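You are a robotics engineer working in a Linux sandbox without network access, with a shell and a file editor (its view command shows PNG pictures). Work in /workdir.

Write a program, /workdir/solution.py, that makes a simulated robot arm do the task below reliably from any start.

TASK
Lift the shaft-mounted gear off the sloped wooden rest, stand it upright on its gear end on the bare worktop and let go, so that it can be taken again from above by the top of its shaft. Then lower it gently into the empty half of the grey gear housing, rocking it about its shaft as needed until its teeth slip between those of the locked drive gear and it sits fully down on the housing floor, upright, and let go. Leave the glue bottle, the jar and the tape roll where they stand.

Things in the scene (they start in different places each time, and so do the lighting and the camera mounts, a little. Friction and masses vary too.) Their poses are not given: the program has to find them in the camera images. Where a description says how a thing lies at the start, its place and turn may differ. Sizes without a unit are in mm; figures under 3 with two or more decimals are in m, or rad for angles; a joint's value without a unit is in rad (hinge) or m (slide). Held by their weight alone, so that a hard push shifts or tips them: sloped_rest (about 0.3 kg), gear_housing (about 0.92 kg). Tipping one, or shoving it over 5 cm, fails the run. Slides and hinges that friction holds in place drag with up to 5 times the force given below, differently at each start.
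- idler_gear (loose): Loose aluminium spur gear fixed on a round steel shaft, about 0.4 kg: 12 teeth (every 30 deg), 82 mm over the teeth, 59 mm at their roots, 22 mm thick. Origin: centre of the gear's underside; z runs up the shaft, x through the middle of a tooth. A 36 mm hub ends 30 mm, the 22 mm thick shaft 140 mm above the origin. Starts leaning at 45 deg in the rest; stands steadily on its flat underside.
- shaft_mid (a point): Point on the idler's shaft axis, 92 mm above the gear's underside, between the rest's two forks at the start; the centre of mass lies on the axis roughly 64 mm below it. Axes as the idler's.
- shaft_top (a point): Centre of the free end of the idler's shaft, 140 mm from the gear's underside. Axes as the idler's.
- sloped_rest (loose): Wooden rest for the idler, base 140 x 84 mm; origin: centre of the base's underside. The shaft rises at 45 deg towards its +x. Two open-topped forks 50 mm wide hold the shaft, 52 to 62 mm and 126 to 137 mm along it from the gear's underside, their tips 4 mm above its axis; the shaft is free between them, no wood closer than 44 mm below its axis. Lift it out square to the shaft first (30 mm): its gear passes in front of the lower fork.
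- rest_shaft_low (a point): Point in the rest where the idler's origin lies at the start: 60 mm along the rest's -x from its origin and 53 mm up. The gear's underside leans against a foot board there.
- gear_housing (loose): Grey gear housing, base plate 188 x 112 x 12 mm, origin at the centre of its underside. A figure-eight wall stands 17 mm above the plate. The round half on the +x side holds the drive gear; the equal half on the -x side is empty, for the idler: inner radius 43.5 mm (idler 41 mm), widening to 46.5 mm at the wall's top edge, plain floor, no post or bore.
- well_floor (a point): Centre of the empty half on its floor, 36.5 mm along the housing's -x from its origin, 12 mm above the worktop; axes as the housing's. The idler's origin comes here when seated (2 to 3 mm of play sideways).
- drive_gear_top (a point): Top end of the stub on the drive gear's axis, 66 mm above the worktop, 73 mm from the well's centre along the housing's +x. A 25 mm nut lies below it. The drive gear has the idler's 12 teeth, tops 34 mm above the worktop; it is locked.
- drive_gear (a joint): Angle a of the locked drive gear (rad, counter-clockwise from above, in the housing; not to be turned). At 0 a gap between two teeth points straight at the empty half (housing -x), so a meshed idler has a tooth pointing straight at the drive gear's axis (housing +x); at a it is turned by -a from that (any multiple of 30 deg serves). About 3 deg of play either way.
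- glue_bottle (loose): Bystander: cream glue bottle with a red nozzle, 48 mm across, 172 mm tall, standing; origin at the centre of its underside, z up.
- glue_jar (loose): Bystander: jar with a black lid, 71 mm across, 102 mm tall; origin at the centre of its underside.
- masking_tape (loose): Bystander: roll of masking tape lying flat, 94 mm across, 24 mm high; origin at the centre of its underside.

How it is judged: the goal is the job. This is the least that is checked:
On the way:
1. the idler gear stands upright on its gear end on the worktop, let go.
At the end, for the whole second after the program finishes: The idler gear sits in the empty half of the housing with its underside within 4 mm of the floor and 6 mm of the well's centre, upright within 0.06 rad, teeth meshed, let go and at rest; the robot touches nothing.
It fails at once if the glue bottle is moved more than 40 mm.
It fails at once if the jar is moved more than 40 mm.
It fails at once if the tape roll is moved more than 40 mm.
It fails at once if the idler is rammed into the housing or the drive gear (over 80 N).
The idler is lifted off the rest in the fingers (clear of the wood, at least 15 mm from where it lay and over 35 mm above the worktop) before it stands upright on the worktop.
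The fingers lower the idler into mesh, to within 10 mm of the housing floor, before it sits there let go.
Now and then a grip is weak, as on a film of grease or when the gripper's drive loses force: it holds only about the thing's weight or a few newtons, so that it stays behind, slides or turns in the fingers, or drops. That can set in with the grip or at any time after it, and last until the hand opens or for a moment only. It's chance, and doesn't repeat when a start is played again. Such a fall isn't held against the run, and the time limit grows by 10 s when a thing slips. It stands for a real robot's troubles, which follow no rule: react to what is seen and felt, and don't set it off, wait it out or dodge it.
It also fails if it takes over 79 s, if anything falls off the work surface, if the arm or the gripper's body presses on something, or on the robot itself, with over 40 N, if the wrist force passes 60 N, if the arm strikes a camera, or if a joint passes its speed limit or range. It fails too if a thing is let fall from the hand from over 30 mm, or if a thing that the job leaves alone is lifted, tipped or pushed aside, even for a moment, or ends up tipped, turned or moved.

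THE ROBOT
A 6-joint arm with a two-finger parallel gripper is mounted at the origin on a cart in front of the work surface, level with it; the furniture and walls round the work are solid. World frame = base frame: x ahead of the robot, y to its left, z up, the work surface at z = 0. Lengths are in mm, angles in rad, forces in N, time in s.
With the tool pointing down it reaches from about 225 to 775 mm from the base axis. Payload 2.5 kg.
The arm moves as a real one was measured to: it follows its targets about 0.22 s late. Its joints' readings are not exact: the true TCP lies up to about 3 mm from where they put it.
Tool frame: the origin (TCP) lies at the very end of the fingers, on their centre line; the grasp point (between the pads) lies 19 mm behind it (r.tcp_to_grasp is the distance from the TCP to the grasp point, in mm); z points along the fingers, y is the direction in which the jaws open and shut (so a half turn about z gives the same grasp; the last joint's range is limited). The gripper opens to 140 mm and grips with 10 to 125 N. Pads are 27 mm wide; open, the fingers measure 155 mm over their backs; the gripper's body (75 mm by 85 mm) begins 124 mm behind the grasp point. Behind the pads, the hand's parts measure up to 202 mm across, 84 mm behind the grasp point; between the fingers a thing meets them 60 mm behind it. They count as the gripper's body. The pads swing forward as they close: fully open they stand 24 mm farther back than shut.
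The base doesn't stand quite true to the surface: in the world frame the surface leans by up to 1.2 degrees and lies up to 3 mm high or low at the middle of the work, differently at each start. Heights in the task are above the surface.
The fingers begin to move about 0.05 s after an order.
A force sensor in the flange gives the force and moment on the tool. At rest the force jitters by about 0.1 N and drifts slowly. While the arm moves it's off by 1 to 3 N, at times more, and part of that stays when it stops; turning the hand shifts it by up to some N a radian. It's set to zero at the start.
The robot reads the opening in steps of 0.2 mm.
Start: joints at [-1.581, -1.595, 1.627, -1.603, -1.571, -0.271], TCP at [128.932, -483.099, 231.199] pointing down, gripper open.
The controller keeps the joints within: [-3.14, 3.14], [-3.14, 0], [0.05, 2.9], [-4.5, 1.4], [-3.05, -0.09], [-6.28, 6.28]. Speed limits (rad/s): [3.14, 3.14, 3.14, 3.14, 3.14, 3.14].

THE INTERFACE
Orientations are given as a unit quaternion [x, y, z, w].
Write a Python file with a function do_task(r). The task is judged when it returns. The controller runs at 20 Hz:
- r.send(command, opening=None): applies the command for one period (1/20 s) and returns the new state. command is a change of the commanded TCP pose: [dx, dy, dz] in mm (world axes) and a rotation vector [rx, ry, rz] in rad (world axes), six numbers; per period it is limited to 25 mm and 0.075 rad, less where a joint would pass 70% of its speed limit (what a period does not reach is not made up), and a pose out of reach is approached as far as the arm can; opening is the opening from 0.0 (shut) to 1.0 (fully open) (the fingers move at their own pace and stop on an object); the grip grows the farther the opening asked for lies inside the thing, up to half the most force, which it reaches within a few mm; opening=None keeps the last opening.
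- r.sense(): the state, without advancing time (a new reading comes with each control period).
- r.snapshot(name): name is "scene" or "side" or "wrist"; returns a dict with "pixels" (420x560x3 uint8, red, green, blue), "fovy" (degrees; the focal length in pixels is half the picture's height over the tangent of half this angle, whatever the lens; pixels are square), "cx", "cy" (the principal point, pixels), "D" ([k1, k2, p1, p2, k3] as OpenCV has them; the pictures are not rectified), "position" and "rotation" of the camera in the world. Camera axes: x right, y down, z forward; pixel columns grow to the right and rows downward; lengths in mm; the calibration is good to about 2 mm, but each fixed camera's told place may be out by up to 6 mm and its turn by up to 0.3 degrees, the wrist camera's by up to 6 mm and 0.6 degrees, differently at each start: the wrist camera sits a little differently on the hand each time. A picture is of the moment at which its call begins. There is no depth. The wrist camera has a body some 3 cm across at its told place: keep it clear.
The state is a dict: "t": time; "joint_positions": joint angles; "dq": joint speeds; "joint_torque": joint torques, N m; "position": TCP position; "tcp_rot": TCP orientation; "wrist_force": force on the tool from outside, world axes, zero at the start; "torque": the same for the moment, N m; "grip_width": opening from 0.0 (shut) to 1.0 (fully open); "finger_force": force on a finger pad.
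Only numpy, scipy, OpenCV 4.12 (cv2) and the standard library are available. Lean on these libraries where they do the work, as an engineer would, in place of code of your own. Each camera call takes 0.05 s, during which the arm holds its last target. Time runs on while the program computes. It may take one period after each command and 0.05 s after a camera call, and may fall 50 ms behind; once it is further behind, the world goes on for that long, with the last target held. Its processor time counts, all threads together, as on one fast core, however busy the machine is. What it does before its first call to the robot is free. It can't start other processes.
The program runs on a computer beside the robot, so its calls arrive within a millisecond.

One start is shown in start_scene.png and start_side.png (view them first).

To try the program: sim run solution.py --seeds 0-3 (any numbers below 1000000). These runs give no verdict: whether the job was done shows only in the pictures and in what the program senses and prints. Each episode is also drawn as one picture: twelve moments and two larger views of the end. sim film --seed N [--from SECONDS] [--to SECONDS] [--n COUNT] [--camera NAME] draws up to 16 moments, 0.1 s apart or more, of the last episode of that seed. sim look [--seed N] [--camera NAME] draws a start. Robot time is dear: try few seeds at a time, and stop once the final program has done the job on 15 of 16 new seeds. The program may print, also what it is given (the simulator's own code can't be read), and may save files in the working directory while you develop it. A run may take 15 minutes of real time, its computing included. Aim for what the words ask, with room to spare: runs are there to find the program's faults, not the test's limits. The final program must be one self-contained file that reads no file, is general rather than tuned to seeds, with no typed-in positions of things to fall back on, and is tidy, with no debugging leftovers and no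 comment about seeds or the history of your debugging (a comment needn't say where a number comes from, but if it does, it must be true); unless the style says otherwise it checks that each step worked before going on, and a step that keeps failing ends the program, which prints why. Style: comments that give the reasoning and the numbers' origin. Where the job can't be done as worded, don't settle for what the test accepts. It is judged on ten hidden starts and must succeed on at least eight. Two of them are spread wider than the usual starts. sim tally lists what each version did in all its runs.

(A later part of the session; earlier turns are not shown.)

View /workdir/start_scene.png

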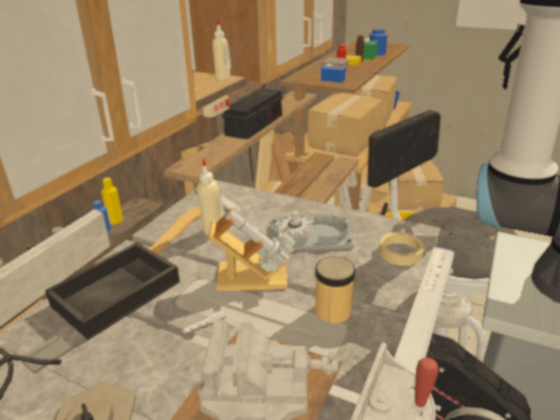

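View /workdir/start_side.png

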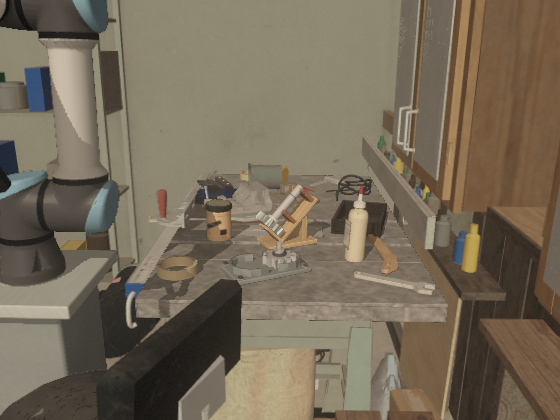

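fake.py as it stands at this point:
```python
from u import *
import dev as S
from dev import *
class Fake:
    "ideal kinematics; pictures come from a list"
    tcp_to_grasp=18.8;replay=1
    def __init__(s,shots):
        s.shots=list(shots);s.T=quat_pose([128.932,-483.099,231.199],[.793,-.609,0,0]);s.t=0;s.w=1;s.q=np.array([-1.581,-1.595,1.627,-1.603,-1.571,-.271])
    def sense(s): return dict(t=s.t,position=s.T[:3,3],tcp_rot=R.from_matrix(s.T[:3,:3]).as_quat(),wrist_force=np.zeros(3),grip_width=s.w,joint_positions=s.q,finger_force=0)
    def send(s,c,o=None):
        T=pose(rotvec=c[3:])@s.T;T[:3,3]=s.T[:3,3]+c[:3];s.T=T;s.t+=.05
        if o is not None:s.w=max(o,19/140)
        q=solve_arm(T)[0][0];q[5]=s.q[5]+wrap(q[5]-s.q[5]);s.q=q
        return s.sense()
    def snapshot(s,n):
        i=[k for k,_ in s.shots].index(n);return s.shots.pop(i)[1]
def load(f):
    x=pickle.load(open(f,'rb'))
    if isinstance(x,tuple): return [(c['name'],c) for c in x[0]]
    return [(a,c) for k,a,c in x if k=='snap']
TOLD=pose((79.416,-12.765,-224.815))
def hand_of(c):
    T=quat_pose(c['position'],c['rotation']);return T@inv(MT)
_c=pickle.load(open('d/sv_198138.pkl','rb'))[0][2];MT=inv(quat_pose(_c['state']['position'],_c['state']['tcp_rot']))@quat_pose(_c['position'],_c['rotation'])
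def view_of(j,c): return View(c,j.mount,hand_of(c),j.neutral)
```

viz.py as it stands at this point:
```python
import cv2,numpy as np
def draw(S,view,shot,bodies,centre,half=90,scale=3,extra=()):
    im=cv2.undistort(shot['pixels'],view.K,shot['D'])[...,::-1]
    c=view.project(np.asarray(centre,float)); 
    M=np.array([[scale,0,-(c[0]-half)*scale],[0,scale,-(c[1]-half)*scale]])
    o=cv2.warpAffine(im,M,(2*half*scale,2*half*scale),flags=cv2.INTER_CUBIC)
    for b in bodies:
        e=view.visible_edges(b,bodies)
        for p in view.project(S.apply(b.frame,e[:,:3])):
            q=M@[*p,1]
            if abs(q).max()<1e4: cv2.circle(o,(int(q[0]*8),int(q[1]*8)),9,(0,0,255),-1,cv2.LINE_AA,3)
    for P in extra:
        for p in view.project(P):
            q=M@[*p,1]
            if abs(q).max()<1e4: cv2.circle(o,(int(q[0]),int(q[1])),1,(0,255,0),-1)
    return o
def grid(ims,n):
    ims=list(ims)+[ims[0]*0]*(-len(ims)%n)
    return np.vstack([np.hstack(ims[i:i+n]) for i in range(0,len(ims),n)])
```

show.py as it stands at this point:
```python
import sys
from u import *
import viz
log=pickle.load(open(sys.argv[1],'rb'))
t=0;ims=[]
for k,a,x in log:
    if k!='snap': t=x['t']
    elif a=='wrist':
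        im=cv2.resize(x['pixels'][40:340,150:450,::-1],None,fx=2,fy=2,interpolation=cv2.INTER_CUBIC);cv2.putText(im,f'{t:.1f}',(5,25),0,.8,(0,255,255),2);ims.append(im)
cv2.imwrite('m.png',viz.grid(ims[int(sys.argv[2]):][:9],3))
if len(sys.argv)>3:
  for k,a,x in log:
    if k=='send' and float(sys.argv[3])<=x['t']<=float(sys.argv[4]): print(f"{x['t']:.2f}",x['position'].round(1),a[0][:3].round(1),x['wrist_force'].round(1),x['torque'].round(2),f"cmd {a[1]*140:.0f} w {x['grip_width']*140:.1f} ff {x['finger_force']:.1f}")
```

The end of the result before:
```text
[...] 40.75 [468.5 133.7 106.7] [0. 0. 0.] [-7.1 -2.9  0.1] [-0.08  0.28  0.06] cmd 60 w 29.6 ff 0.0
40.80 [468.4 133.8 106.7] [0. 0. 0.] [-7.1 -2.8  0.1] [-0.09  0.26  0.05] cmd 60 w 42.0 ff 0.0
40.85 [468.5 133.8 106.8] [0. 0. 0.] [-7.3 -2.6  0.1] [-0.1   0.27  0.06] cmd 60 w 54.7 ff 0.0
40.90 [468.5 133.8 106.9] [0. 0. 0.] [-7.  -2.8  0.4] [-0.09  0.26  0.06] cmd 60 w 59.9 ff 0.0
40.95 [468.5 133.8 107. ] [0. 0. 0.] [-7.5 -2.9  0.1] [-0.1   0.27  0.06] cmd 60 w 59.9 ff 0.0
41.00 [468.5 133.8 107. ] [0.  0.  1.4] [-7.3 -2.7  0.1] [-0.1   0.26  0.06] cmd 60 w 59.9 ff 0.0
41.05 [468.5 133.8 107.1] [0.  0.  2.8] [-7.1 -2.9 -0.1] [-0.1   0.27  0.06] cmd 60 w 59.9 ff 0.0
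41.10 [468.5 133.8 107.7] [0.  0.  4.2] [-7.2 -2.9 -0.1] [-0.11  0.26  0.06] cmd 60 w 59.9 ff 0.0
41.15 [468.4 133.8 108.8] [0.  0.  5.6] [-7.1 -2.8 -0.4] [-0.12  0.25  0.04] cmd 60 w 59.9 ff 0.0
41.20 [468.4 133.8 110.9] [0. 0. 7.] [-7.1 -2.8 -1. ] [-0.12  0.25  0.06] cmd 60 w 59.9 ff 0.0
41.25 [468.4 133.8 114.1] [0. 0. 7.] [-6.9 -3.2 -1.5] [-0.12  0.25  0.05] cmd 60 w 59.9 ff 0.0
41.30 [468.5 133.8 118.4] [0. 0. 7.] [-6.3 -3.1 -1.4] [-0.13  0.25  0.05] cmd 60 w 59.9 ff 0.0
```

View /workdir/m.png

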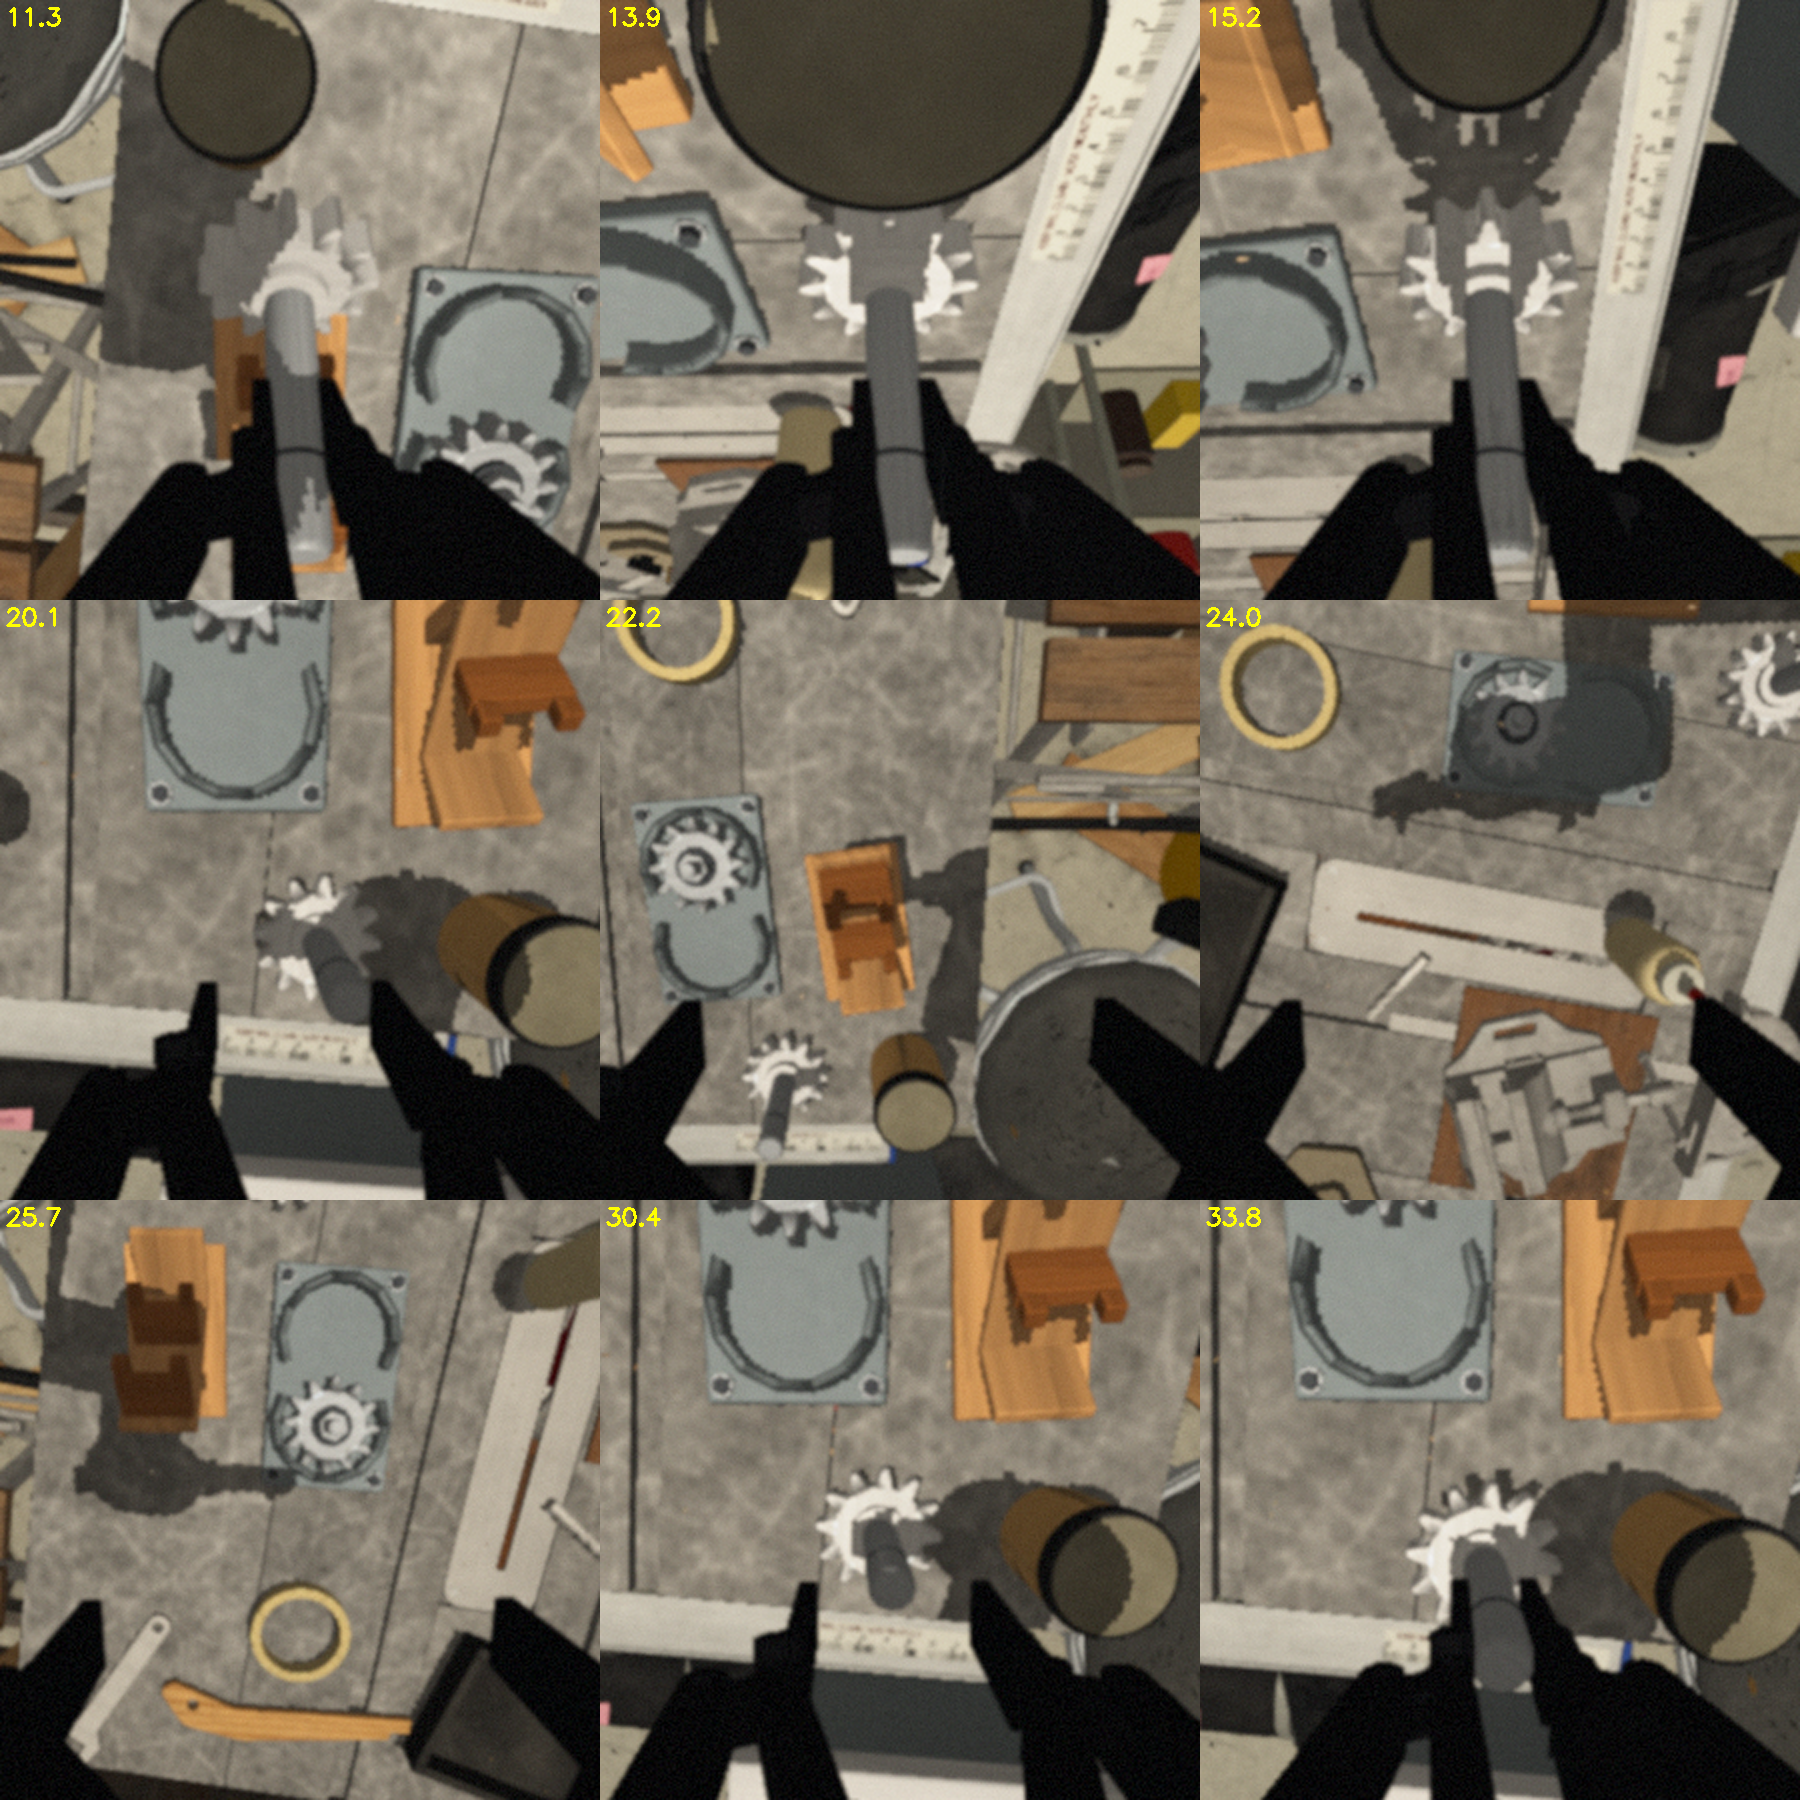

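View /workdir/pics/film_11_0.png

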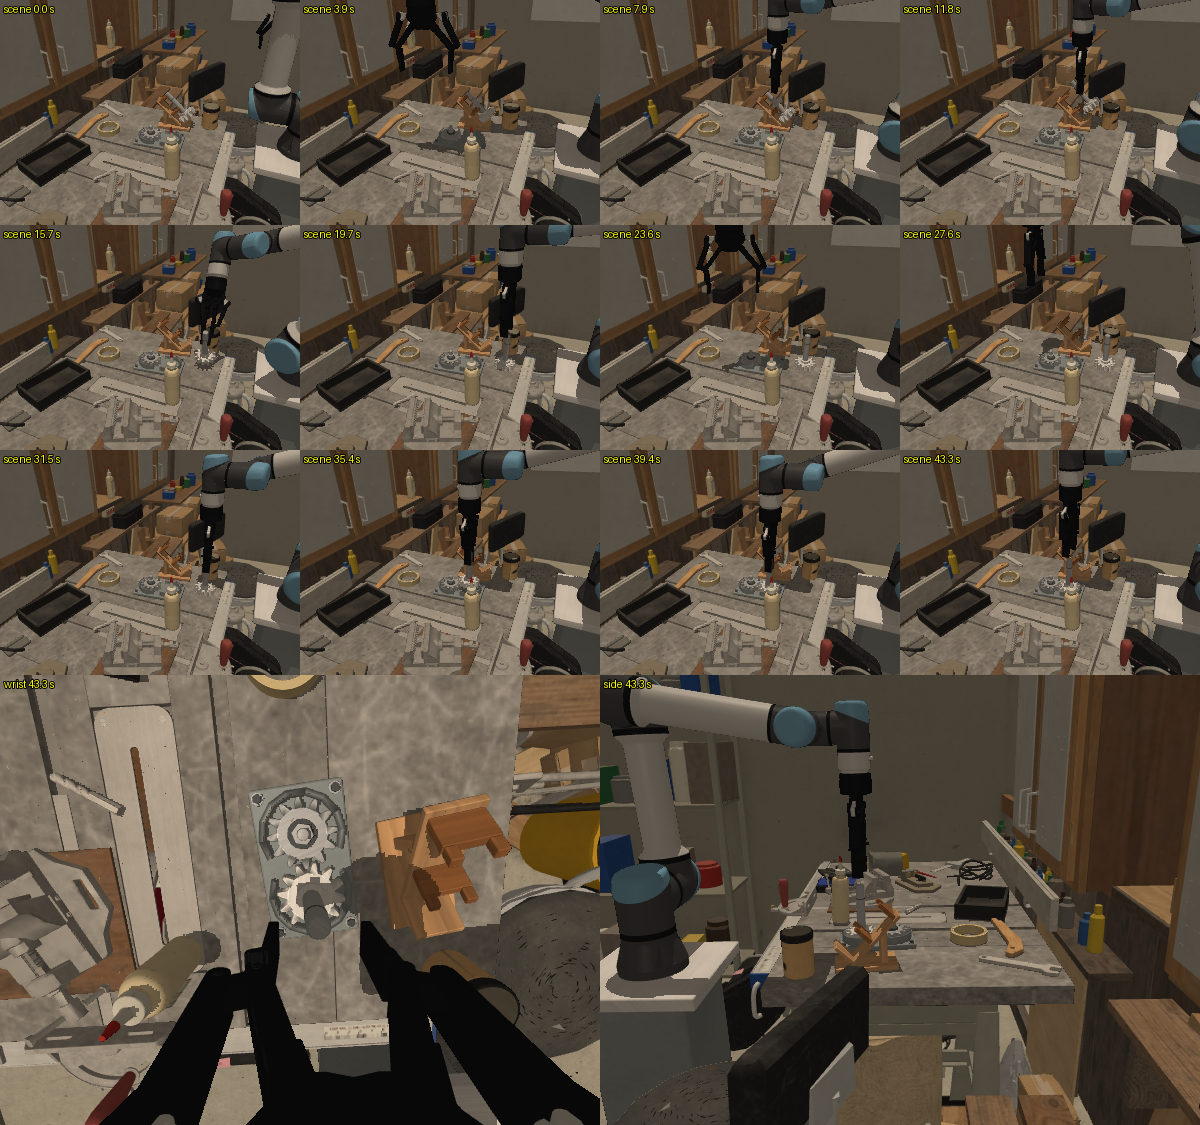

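```bash
cd /workdir; cat > t8.py <<'E'
from fake import *
import viz
S.VERB=0
for f in sorted(glob.glob('d/sv_*'))+['d/run_598035.pkl']:
    sh=load(f);j=Job(Fake(sh));j.survey()
    o=[]
    for P in (ring(25,22,24),lattice([0],[0],np.arange(70,125,5))):
        x=np.concatenate([v.sample(np.dstack([v.warmth,v.tint,v.light]),v.project(apply(j.idler,P))[None])[0] for v in j.first_views[:3]])
        o.append(np.percentile(x[:,0],[15,50,85]))
    v=j.first_views[0];uv=v.project(GRID_XY[j.bare][None]);w=v.sample(v.warmth,uv)[v.sample(v.valid,uv)>0]
    print(f,o,'table',np.percentile(w,[2,15,85,98]))
W=[c for n,c in sh if n=='wrist'];ims=[];held=inv(shaft_grasp(j.idler,90,np.pi/4,16))@j.idler
for c in W[4:7]:
    v=view_of(j,c);b=Body(IDLER,Link(v.hand),Link(held,[3,1,4,.02,.04,.1]));fit([v],[b]);print(support([v],b),colour_score(v,b.frame[None]),b.links[-1].offset)
    ims.append(viz.draw(S,v,c,[b],apply(b.frame,60*UP),half=110))
    c2=dict(c);c2['D']=np.zeros(5);c2['pixels']=cv2.cvtColor((128+v.warmth*700).clip(0,255).astype('u1'),8);ims.append(viz.draw(S,v,c2,[],apply(b.frame,60*UP),half=110))
    eye=apply(inv(b.frame),v.frame[:3,3]);a=azimuth(eye);zs=np.arange(94,107,1.)
    print(v.sample(v.light,v.project(apply(b.frame,np.c_[zs*0+11*np.cos(a),zs*0+11*np.sin(a),zs]))[None])[0])
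cv2.imwrite('m.png',viz.grid(ims[::2]+ims[1::2],3))
E
python3 t8.py
```

View /workdir/m.png

```text
d/sv_191576.pkl [array([-0.09, -0.08, -0.03]), array([-0.1 , -0.09, -0.08])] table [-0.03 -0.01  0.01  0.04]
d/sv_198138.pkl [array([-0.18, -0.14, -0.11]), array([-0.15, -0.14, -0.13])] table [-0.04 -0.01  0.01  0.03]
d/sv_202124.pkl [array([-0.11, -0.11, -0.07]), array([-0.09, -0.08, -0.08])] table [-0.07 -0.01  0.01  0.07]
d/sv_209198.pkl [array([-0.12, -0.11,  0.  ]), array([-0.11, -0.1 ,  0.  ])] table [-0.03 -0.01  0.01  0.02]
d/sv_215976.pkl [array([-0.12, -0.1 , -0.05]), array([-0.09, -0.09, -0.08])] table [-0.06 -0.02  0.02  0.04]
d/sv_217444.pkl [array([-0.12, -0.11, -0.07]), array([-0.09, -0.09, -0.09])] table [-0.03 -0.01  0.01  0.05]
d/run_598035.pkl [array([-0.06, -0.05,  0.03]), array([-0.11, -0.1 ,  0.  ])] table [-0.03 -0.01  0.01  0.02]
0.17391188 [0.57] [ 2.16 -0.23  2.53  0.   -0.06  0.01]
[4.46 4.46 4.46 4.46 4.45 4.44 4.45 4.45 4.41 4.28 4.   3.98 4.24]
0.15250042 [0.57] [ 2.16 -0.35 -1.   -0.01  0.08  0.04]
[4.56 4.56 4.56 4.55 4.56 4.54 4.37 4.08 4.05 4.36 4.53 4.55 4.55]
0.14236891 [0.5] [ 4.35 -0.8  -3.4  -0.01  0.03  0.04]
[4.46 4.46 4.46 4.46 4.44 4.45 4.45 4.44 4.44 4.36 4.15 4.02 4.2 ]
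```

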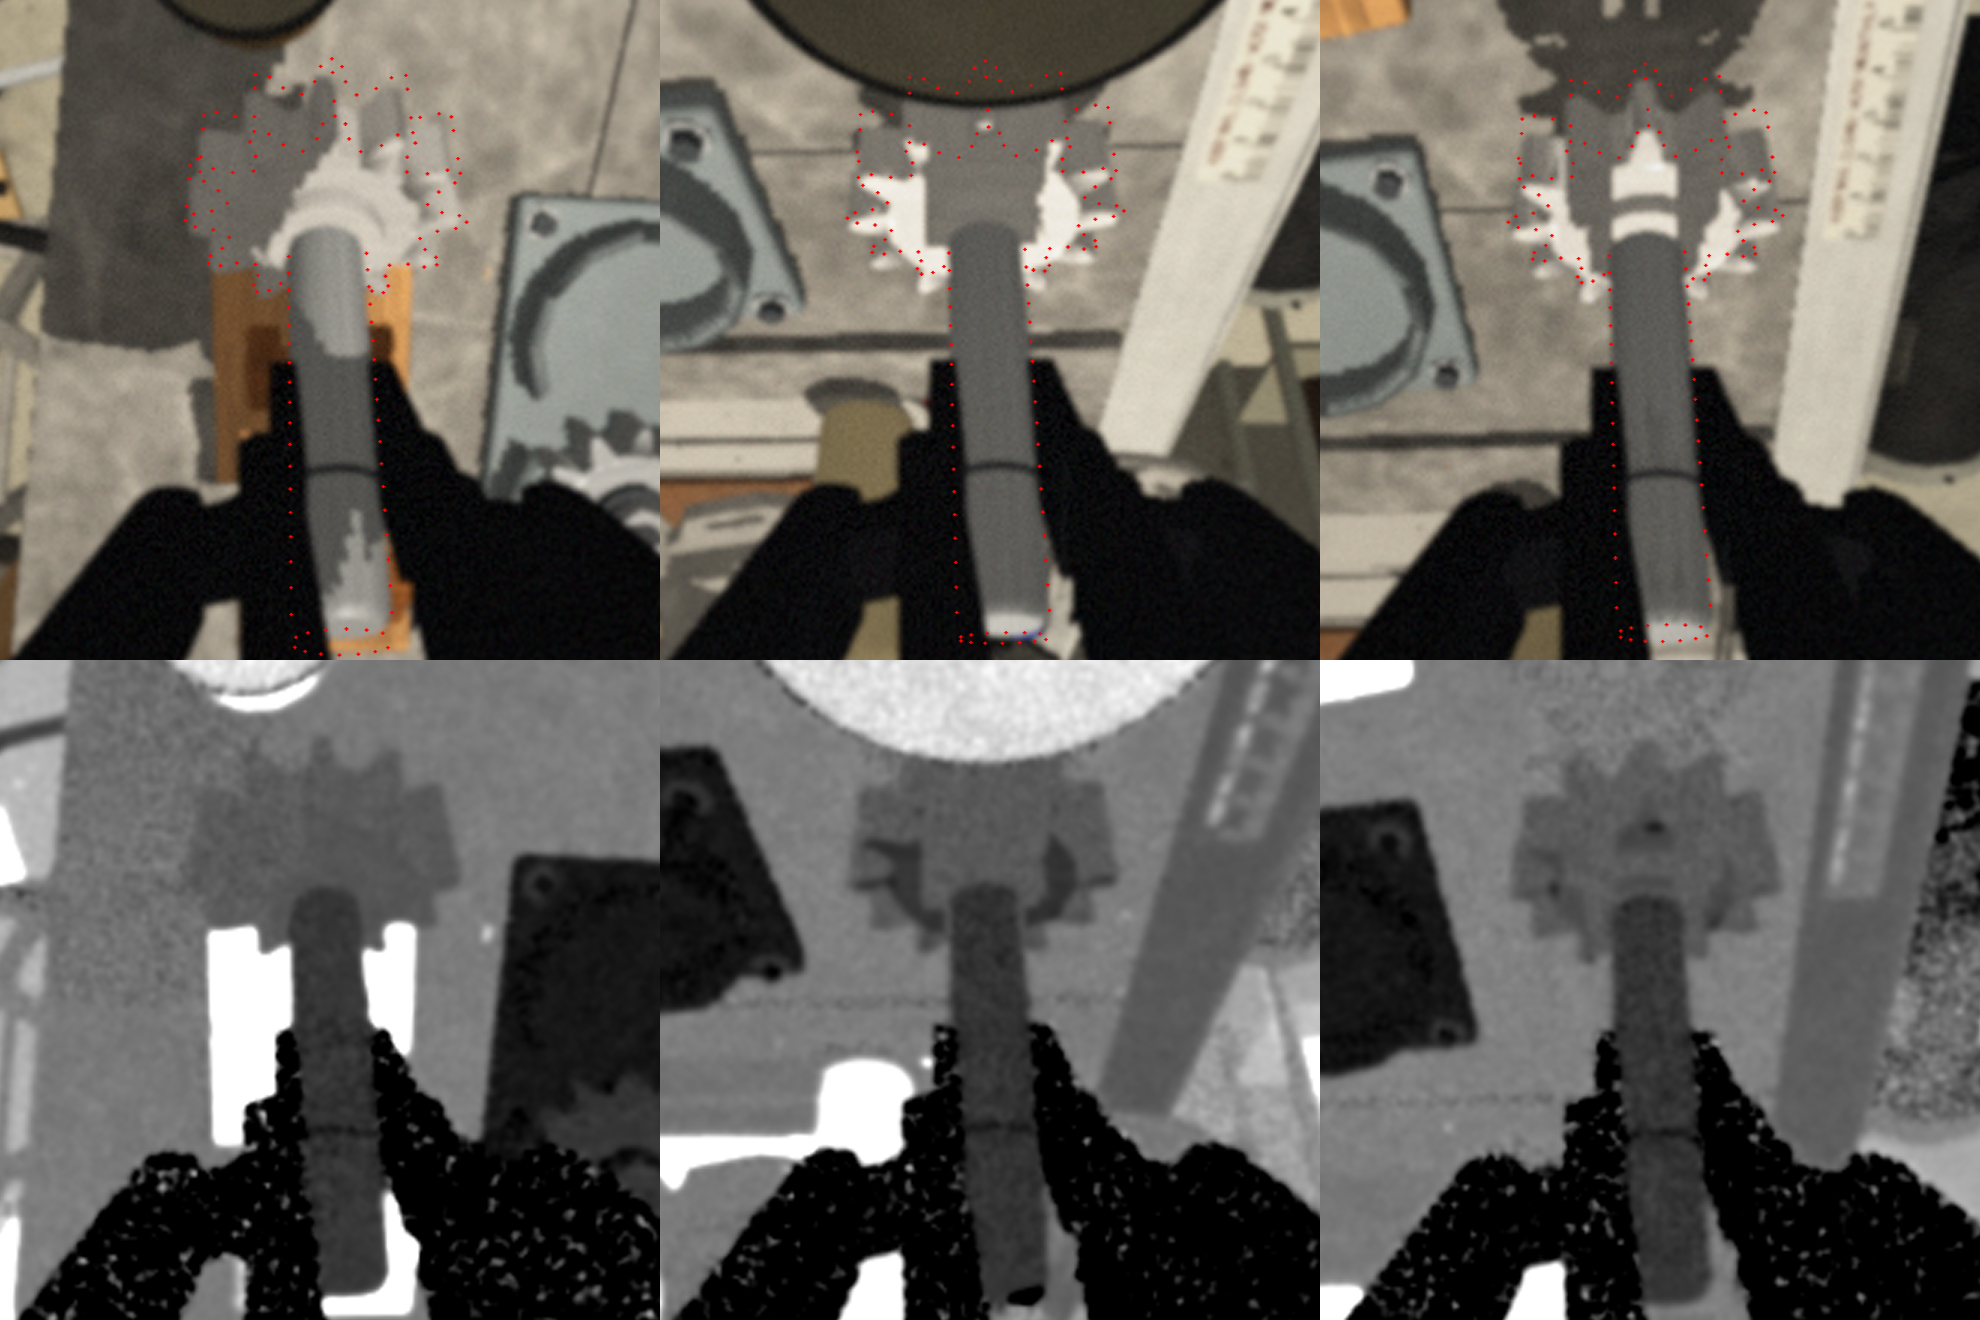

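```bash
cd /workdir; python3 show.py d/run_598035.pkl 4 9.6 11.1; python3 show.py d/run_598039.pkl 4 9.9 11.3;python3 show.py d/run_598039.pkl 4 14.7 15.5; cat > t9.py <<'E'
from fake import *
S.VERB=0
for f in ['d/run_598035.pkl','d/run_598039.pkl','d/run_209060.pkl']:
    sh=load(f);j=Job(Fake(sh));j.survey()
    W=[c for n,c in sh if n=='wrist'];v=view_of(j,W[3]);b=fit_idler([v]+j.first_views[:3],j.idler,ANY_POSE)
    eye=apply(inv(b.frame),v.frame[:3,3]);a=azimuth(eye);zs=np.arange(98,108,1.)
    print(v.sample(v.light,v.project(apply(b.frame,np.c_[zs*0+11*np.cos(a),zs*0+11*np.sin(a),zs]))[None])[0])
E
python3 t9.py
```

```text
9.64 [491.9  -1.6 103.3] [-0.  0.  0.] [ 4.9 -8.3  0.4] [-0.28 -0.14  0.06] cmd 24 w 26.0 ff 0.0
9.69 [491.9  -1.6 103.3] [ 0. -0.  0.] [ 4.8 -8.   0.5] [-0.29 -0.16  0.05] cmd 22 w 24.0 ff 0.0
9.74 [492.   -1.7 103.3] [-0.  0.  0.] [ 4.3 -8.6  0.8] [-0.36 -0.14  0.01] cmd 20 w 22.1 ff 2.0
9.79 [492.   -1.7 103.4] [ 0. -0.  0.] [ 3.9 -8.3  2.6] [-0.13  0.13 -0.12] cmd 18 w 20.8 ff 21.4
9.84 [492.   -1.7 103.5] [-0.  0.  0.] [ 3.7 -8.6  4.4] [-0.1   0.28 -0.17] cmd 16 w 19.7 ff 44.1
9.89 [492.1  -1.7 103.6] [ 0. -0.  0.] [ 3.1 -8.6  5.4] [-0.05  0.39 -0.15] cmd 14 w 19.0 ff 60.8
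9.94 [492.1  -1.7 103.6] [0. 0. 0.] [ 3.5 -8.3  5.3] [-0.05  0.38 -0.14] cmd 0 w 19.0 ff 60.8
9.99 [492.1  -1.7 103.6] [0. 0. 0.] [ 3.4 -8.3  5.4] [-0.05  0.37 -0.17] cmd 0 w 19.0 ff 60.8
10.04 [492.1  -1.7 103.6] [0. 0. 0.] [ 3.2 -8.4  5.5] [-0.04  0.37 -0.16] cmd 0 w 19.0 ff 60.8
10.09 [492.1  -1.7 103.6] [-0.5 -0.1  0.5] [ 3.3 -8.4  5.5] [-0.06  0.36 -0.17] cmd 0 w 19.0 ff 60.8
10.14 [492.   -1.7 103.6] [-1.  -0.1  1. ] [ 4.2 -8.1  4. ] [-0.02  0.05 -0.14] cmd 0 w 19.0 ff 60.8
10.19 [491.9  -1.6 103.7] [-1.4 -0.2  1.5] [ 6.7 -7.2  1.2] [ 0.15 -0.67 -0.08] cmd 0 w 19.0 ff 60.8
10.24 [491.6  -1.6 104.1] [-1.9 -0.3  1.9] [ 7.9 -7.2 -1.3] [ 0.15 -1.31 -0.03] cmd 0 w 18.8 ff 60.8
10.29 [490.7  -1.7 104.6] [-2.4 -0.3  2.4] [ 7.  -8.4 -4.4] [-0.18 -1.03  0.04] cmd 0 w 18.8 ff 60.9
10.34 [489.5  -1.9 105.6] [-2.4 -0.3  2.4] [ 7.  -8.  -4.8] [-0.12 -1.08  0.03] cmd 0 w 18.8 ff 61.0
10.39 [488.   -2.1 107.1] [-2.4 -0.3  2.4] [ 6.9 -7.4 -5.3] [-0.12 -0.99  0.03] cmd 0 w 18.8 ff 60.9
10.44 [486.2  -2.4 108.8] [-2.4 -0.3  2.4] [ 6.4 -7.  -4.7] [-0.12 -0.9   0.04] cmd 0 w 18.8 ff 60.9
10.49 [484.2  -2.7 110.8] [-2.4 -0.3  2.4] [ 6.3 -8.1 -5. ] [-0.13 -0.79  0.05] cmd 0 w 18.8 ff 60.9
10.54 [482.1  -3.  113. ] [-2.4 -0.3  2.4] [ 6.5 -8.1 -4.6] [-0.16 -0.7   0.03] cmd 0 w 18.8 ff 60.9
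10.59 [479.8  -3.3 115.2] [-1.7 -0.3  2.7] [ 6.1 -7.7 -4.6] [-0.18 -0.62  0.04] cmd 0 w 18.8 ff 60.9
10.64 [477.6  -3.6 117.5] [0.  0.  3.4] [ 5.5 -9.1 -5.2] [-0.22 -0.4   0.05] cmd 0 w 18.8 ff 60.9
10.69 [475.5  -3.9 120. ] [0.  0.  3.4] [ 5.2 -8.1 -4.8] [-0.22 -0.28  0.06] cmd 0 w 18.8 ff 60.9
10.74 [473.9  -4.1 122.7] [0.  0.  3.4] [ 4.8 -8.4 -5.1] [-0.22 -0.27  0.05] cmd 0 w 18.8 ff 60.9
10.79 [472.9  -4.3 125.6] [0.  0.  3.4] [ 3.8 -8.8 -5.2] [-0.23 -0.28  0.06] cmd 0 w 18.8 ff 60.9
10.84 [472.1  -4.4 128.7] [0.  0.  3.4] [ 4.6 -8.2 -5.6] [-0.21 -0.31  0.05] cmd 0 w 18.8 ff 60.9
10.89 [471.7  -4.5 131.9] [0.  0.  2.7] [ 5.  -8.3 -5.1] [-0.21 -0.3   0.05] cmd 0 w 18.8 ff 60.9
10.94 [471.4  -4.5 135.2] [0.  0.  2.1] [ 5.  -8.4 -5.6] [-0.21 -0.31  0.06] cmd 0 w 18.8 ff 60.9
10.99 [471.2  -4.6 138.3] [0.  0.  1.4] [ 4.7 -7.9 -5.5] [-0.22 -0.34  0.05] cmd 0 w 18.8 ff 60.9
11.04 [471.1  -4.6 141.1] [0.  0.  0.7] [ 4.9 -8.3 -4.8] [-0.21 -0.34  0.06] cmd 0 w 18.8 ff 60.9
11.09 [471.   -4.6 143.5] [0. 0. 0.] [ 4.7 -8.4 -5.1] [-0.23 -0.32  0.05] cmd 0 w 18.8 ff 60.9
9.91 [603.2 253.2 101.1] [0.  0.1 0. ] [ 0.3 10.2  1. ] [ 0.63 -0.25  0.04] cmd 18 w 20.8 ff 22.0
9.96 [603.3 253.2 101.2] [0.  0.1 0. ] [ 0.5 10.3  1.7] [ 0.61 -0.2   0.04] cmd 16 w 19.7 ff 45.8
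10.01 [603.3 253.2 101.3] [0.  0.1 0. ] [ 0.2 10.2  1.9] [ 0.54 -0.13  0.04] cmd 14 w 19.2 ff 60.8
10.06 [603.3 253.2 101.3] [0. 0. 0.] [-0.2  9.9  2.1] [ 0.44 -0.11  0.04] cmd 0 w 19.2 ff 60.8
10.11 [603.3 253.2 101.3] [0. 0. 0.] [-0.3  9.7  2.2] [ 0.37 -0.1   0.06] cmd 0 w 19.2 ff 60.8
10.16 [603.3 253.2 101.3] [0. 0. 0.] [-0.2  9.4  2.2] [ 0.31 -0.08  0.06] cmd 0 w 19.2 ff 60.8
10.21 [603.3 253.3 101.2] [-0.5  0.1  0.5] [-0.1  9.1  2.2] [ 0.25 -0.07  0.06] cmd 0 w 19.2 ff 60.9
10.26 [603.3 253.3 101.3] [-1.   0.1  1. ] [0.3 9.  1.8] [ 0.25 -0.22  0.06] cmd 0 w 19.2 ff 60.9
10.31 [603.1 253.3 101.4] [-1.4  0.2  1.5] [ 1.9  9.2 -0.3] [ 0.27 -0.76  0.06] cmd 0 w 19.0 ff 60.8
10.36 [602.8 253.3 101.7] [-1.9  0.3  2. ] [ 2.5  8.7 -3.2] [ 0.08 -1.05  0.07] cmd 0 w 19.0 ff 60.8
10.41 [601.9 253.2 102.2] [-2.4  0.3  2.4] [ 2.4  8.4 -3.9] [-0.11 -0.97  0.1 ] cmd 0 w 19.0 ff 60.9
10.46 [600.8 253.3 103.2] [-2.4  0.3  2.4] [ 2.3  8.1 -3.8] [-0.12 -0.99  0.12] cmd 0 w 19.0 ff 60.9
10.51 [599.3 253.5 104.7] [-2.4  0.3  2.4] [ 2.5  8.1 -4. ] [-0.1  -0.88  0.11] cmd 0 w 19.0 ff 60.9
10.56 [597.6 253.8 106.5] [-2.4  0.3  2.4] [ 1.8  8.1 -4. ] [-0.09 -0.76  0.1 ] cmd 0 w 19.0 ff 60.9
10.61 [595.6 254.  108.5] [-2.4  0.3  2.4] [ 2.   8.7 -3.5] [-0.07 -0.65  0.11] cmd 0 w 19.0 ff 60.9
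10.66 [593.4 254.3 110.6] [-2.4  0.3  2.4] [ 1.3  8.4 -3.4] [-0.06 -0.57  0.1 ] cmd 0 w 19.0 ff 60.9
10.71 [591.2 254.7 112.9] [-1.7  0.2  2.7] [ 1.1  8.  -4. ] [-0.06 -0.44  0.11] cmd 0 w 19.0 ff 60.9
10.76 [588.9 255.  115.2] [0.  0.  3.4] [ 0.4  8.1 -4.5] [-0.02 -0.23  0.09] cmd 0 w 19.0 ff 60.9
10.81 [586.8 255.3 117.7] [0.  0.  3.4] [-0.3  8.3 -4.5] [ 0.   -0.14  0.11] cmd 0 w 19.0 ff 60.9
10.86 [585.2 255.5 120.4] [0.  0.  3.4] [-0.3  8.1 -4.8] [-0.   -0.14  0.11] cmd 0 w 19.0 ff 60.9
10.91 [584.2 255.6 123.4] [0.  0.  3.4] [-0.3  8.  -4.7] [-0.02 -0.15  0.11] cmd 0 w 19.0 ff 60.9
10.96 [583.5 255.7 126.5] [0.  0.  3.4] [-0.3  8.5 -4.1] [-0.01 -0.18  0.12] cmd 0 w 19.0 ff 60.9
11.01 [583.  255.8 129.7] [0.  0.  2.7] [ 0.3  8.9 -4.6] [-0.02 -0.18  0.13] cmd 0 w 19.0 ff 60.9
11.06 [582.7 255.8 132.9] [0.  0.  2.1] [ 0.1  8.3 -5.1] [-0.01 -0.19  0.1 ] cmd 0 w 19.0 ff 60.9
11.11 [582.5 255.8 136.1] [0.  0.  1.4] [ 0.1  8.5 -4.7] [-0.01 -0.19  0.12] cmd 0 w 19.0 ff 60.9
11.16 [582.4 255.9 138.9] [0.  0.  0.7] [ 0.2  8.8 -4.6] [-0.01 -0.19  0.11] cmd 0 w 19.0 ff 60.9
11.21 [582.3 255.9 141.3] [0. 0. 0.] [-0.2  8.5 -4.1] [-0.01 -0.2   0.12] cmd 0 w 19.0 ff 60.9
11.26 [582.3 255.9 143.1] [0. 0. 0.] [ 0.4  8.6 -4. ] [-0.02 -0.2   0.12] cmd 0 w 19.0 ff 60.9
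14.71 [496.  139.1  81.3] [ 0.   0.  -0.5] [ 1.5  9.  -6.4] [0.96 2.   0.05] cmd 0 w 19.0 ff 61.0
14.76 [496.  139.1  80.9] [ 0.   0.  -0.5] [ 1.8  9.1 -6.4] [0.97 2.01 0.06] cmd 0 w 19.0 ff 61.0
14.81 [496.  139.1  80.4] [ 0.   0.  -0.5] [ 1.6  9.3 -6.6] [0.97 2.01 0.05] cmd 0 w 19.0 ff 61.0
14.86 [496.  139.1  79.9] [ 0.   0.  -0.5] [ 1.2  9.1 -6.7] [0.97 2.01 0.05] cmd 0 w 19.0 ff 61.0
14.91 [496.2 139.   79.6] [ 0.   0.  -0.5] [-0.3  8.6 -2.1] [ 0.39  1.43 -0.18] cmd 0 w 19.0 ff 61.3
14.96 [496.4 138.9  79.6] [-0.2 -0.   1.7] [-4.1  9.1  4.4] [-0.11  1.32 -0.48] cmd 0 w 19.0 ff 62.0
15.01 [496.5 138.9  79.6] [0. 0. 0.] [-5.5  9.4  6. ] [-0.23  1.39 -0.6 ] cmd 60 w 19.0 ff 62.1
15.06 [496.3 139.   79.2] [0. 0. 0.] [ 1.2  9.3 -2.7] [0.57 1.24 0.06] cmd 60 w 28.9 ff 0.0
15.11 [496.2 139.   79.2] [0. 0. 0.] [ 1.3  9.2 -2.8] [0.55 1.24 0.06] cmd 60 w 41.4 ff 0.0
15.16 [496.2 139.   79.4] [0. 0. 0.] [ 1.4  9.2 -2.3] [0.56 1.22 0.07] cmd 60 w 54.0 ff 0.0
15.21 [496.2 139.   79.5] [0. 0. 0.] [ 1.4  9.1 -2.6] [0.55 1.2  0.06] cmd 60 w 59.9 ff 0.0
15.26 [496.2 139.   79.5] [0. 0. 0.] [ 1.6  9.1 -2.4] [0.56 1.22 0.04] cmd 60 w 59.9 ff 0.0
15.31 [496.2 139.   79.6] [-0.9  0.5  1. ] [ 1.3  9.1 -2.5] [0.57 1.22 0.07] cmd 60 w 59.9 ff 0.0
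15.36 [496.1 139.1  79.6] [-1.8  0.9  2.1] [ 1.5  9.2 -2.8] [0.56 1.23 0.06] cmd 60 w 59.9 ff 0.0
15.41 [495.7 139.2  80. ] [-2.6  1.4  3.1] [ 2.   9.3 -3.3] [0.58 1.22 0.05] cmd 60 w 59.9 ff 0.0
15.46 [495.  139.6  80.9] [-3.5  1.8  4.1] [ 2.   8.8 -3.2] [0.56 1.22 0.06] cmd 60 w 59.9 ff 0.0
[4.43 4.42 4.42 4.41 4.4  4.4  4.37 4.24 4.07 4.03]
[4.55 4.54 4.55 4.56 4.57 4.56 4.5  4.37 4.2  4.12]
[4.42 4.41 4.42 4.43 4.43 4.41 4.37 4.25 4.07 4.  ]
```

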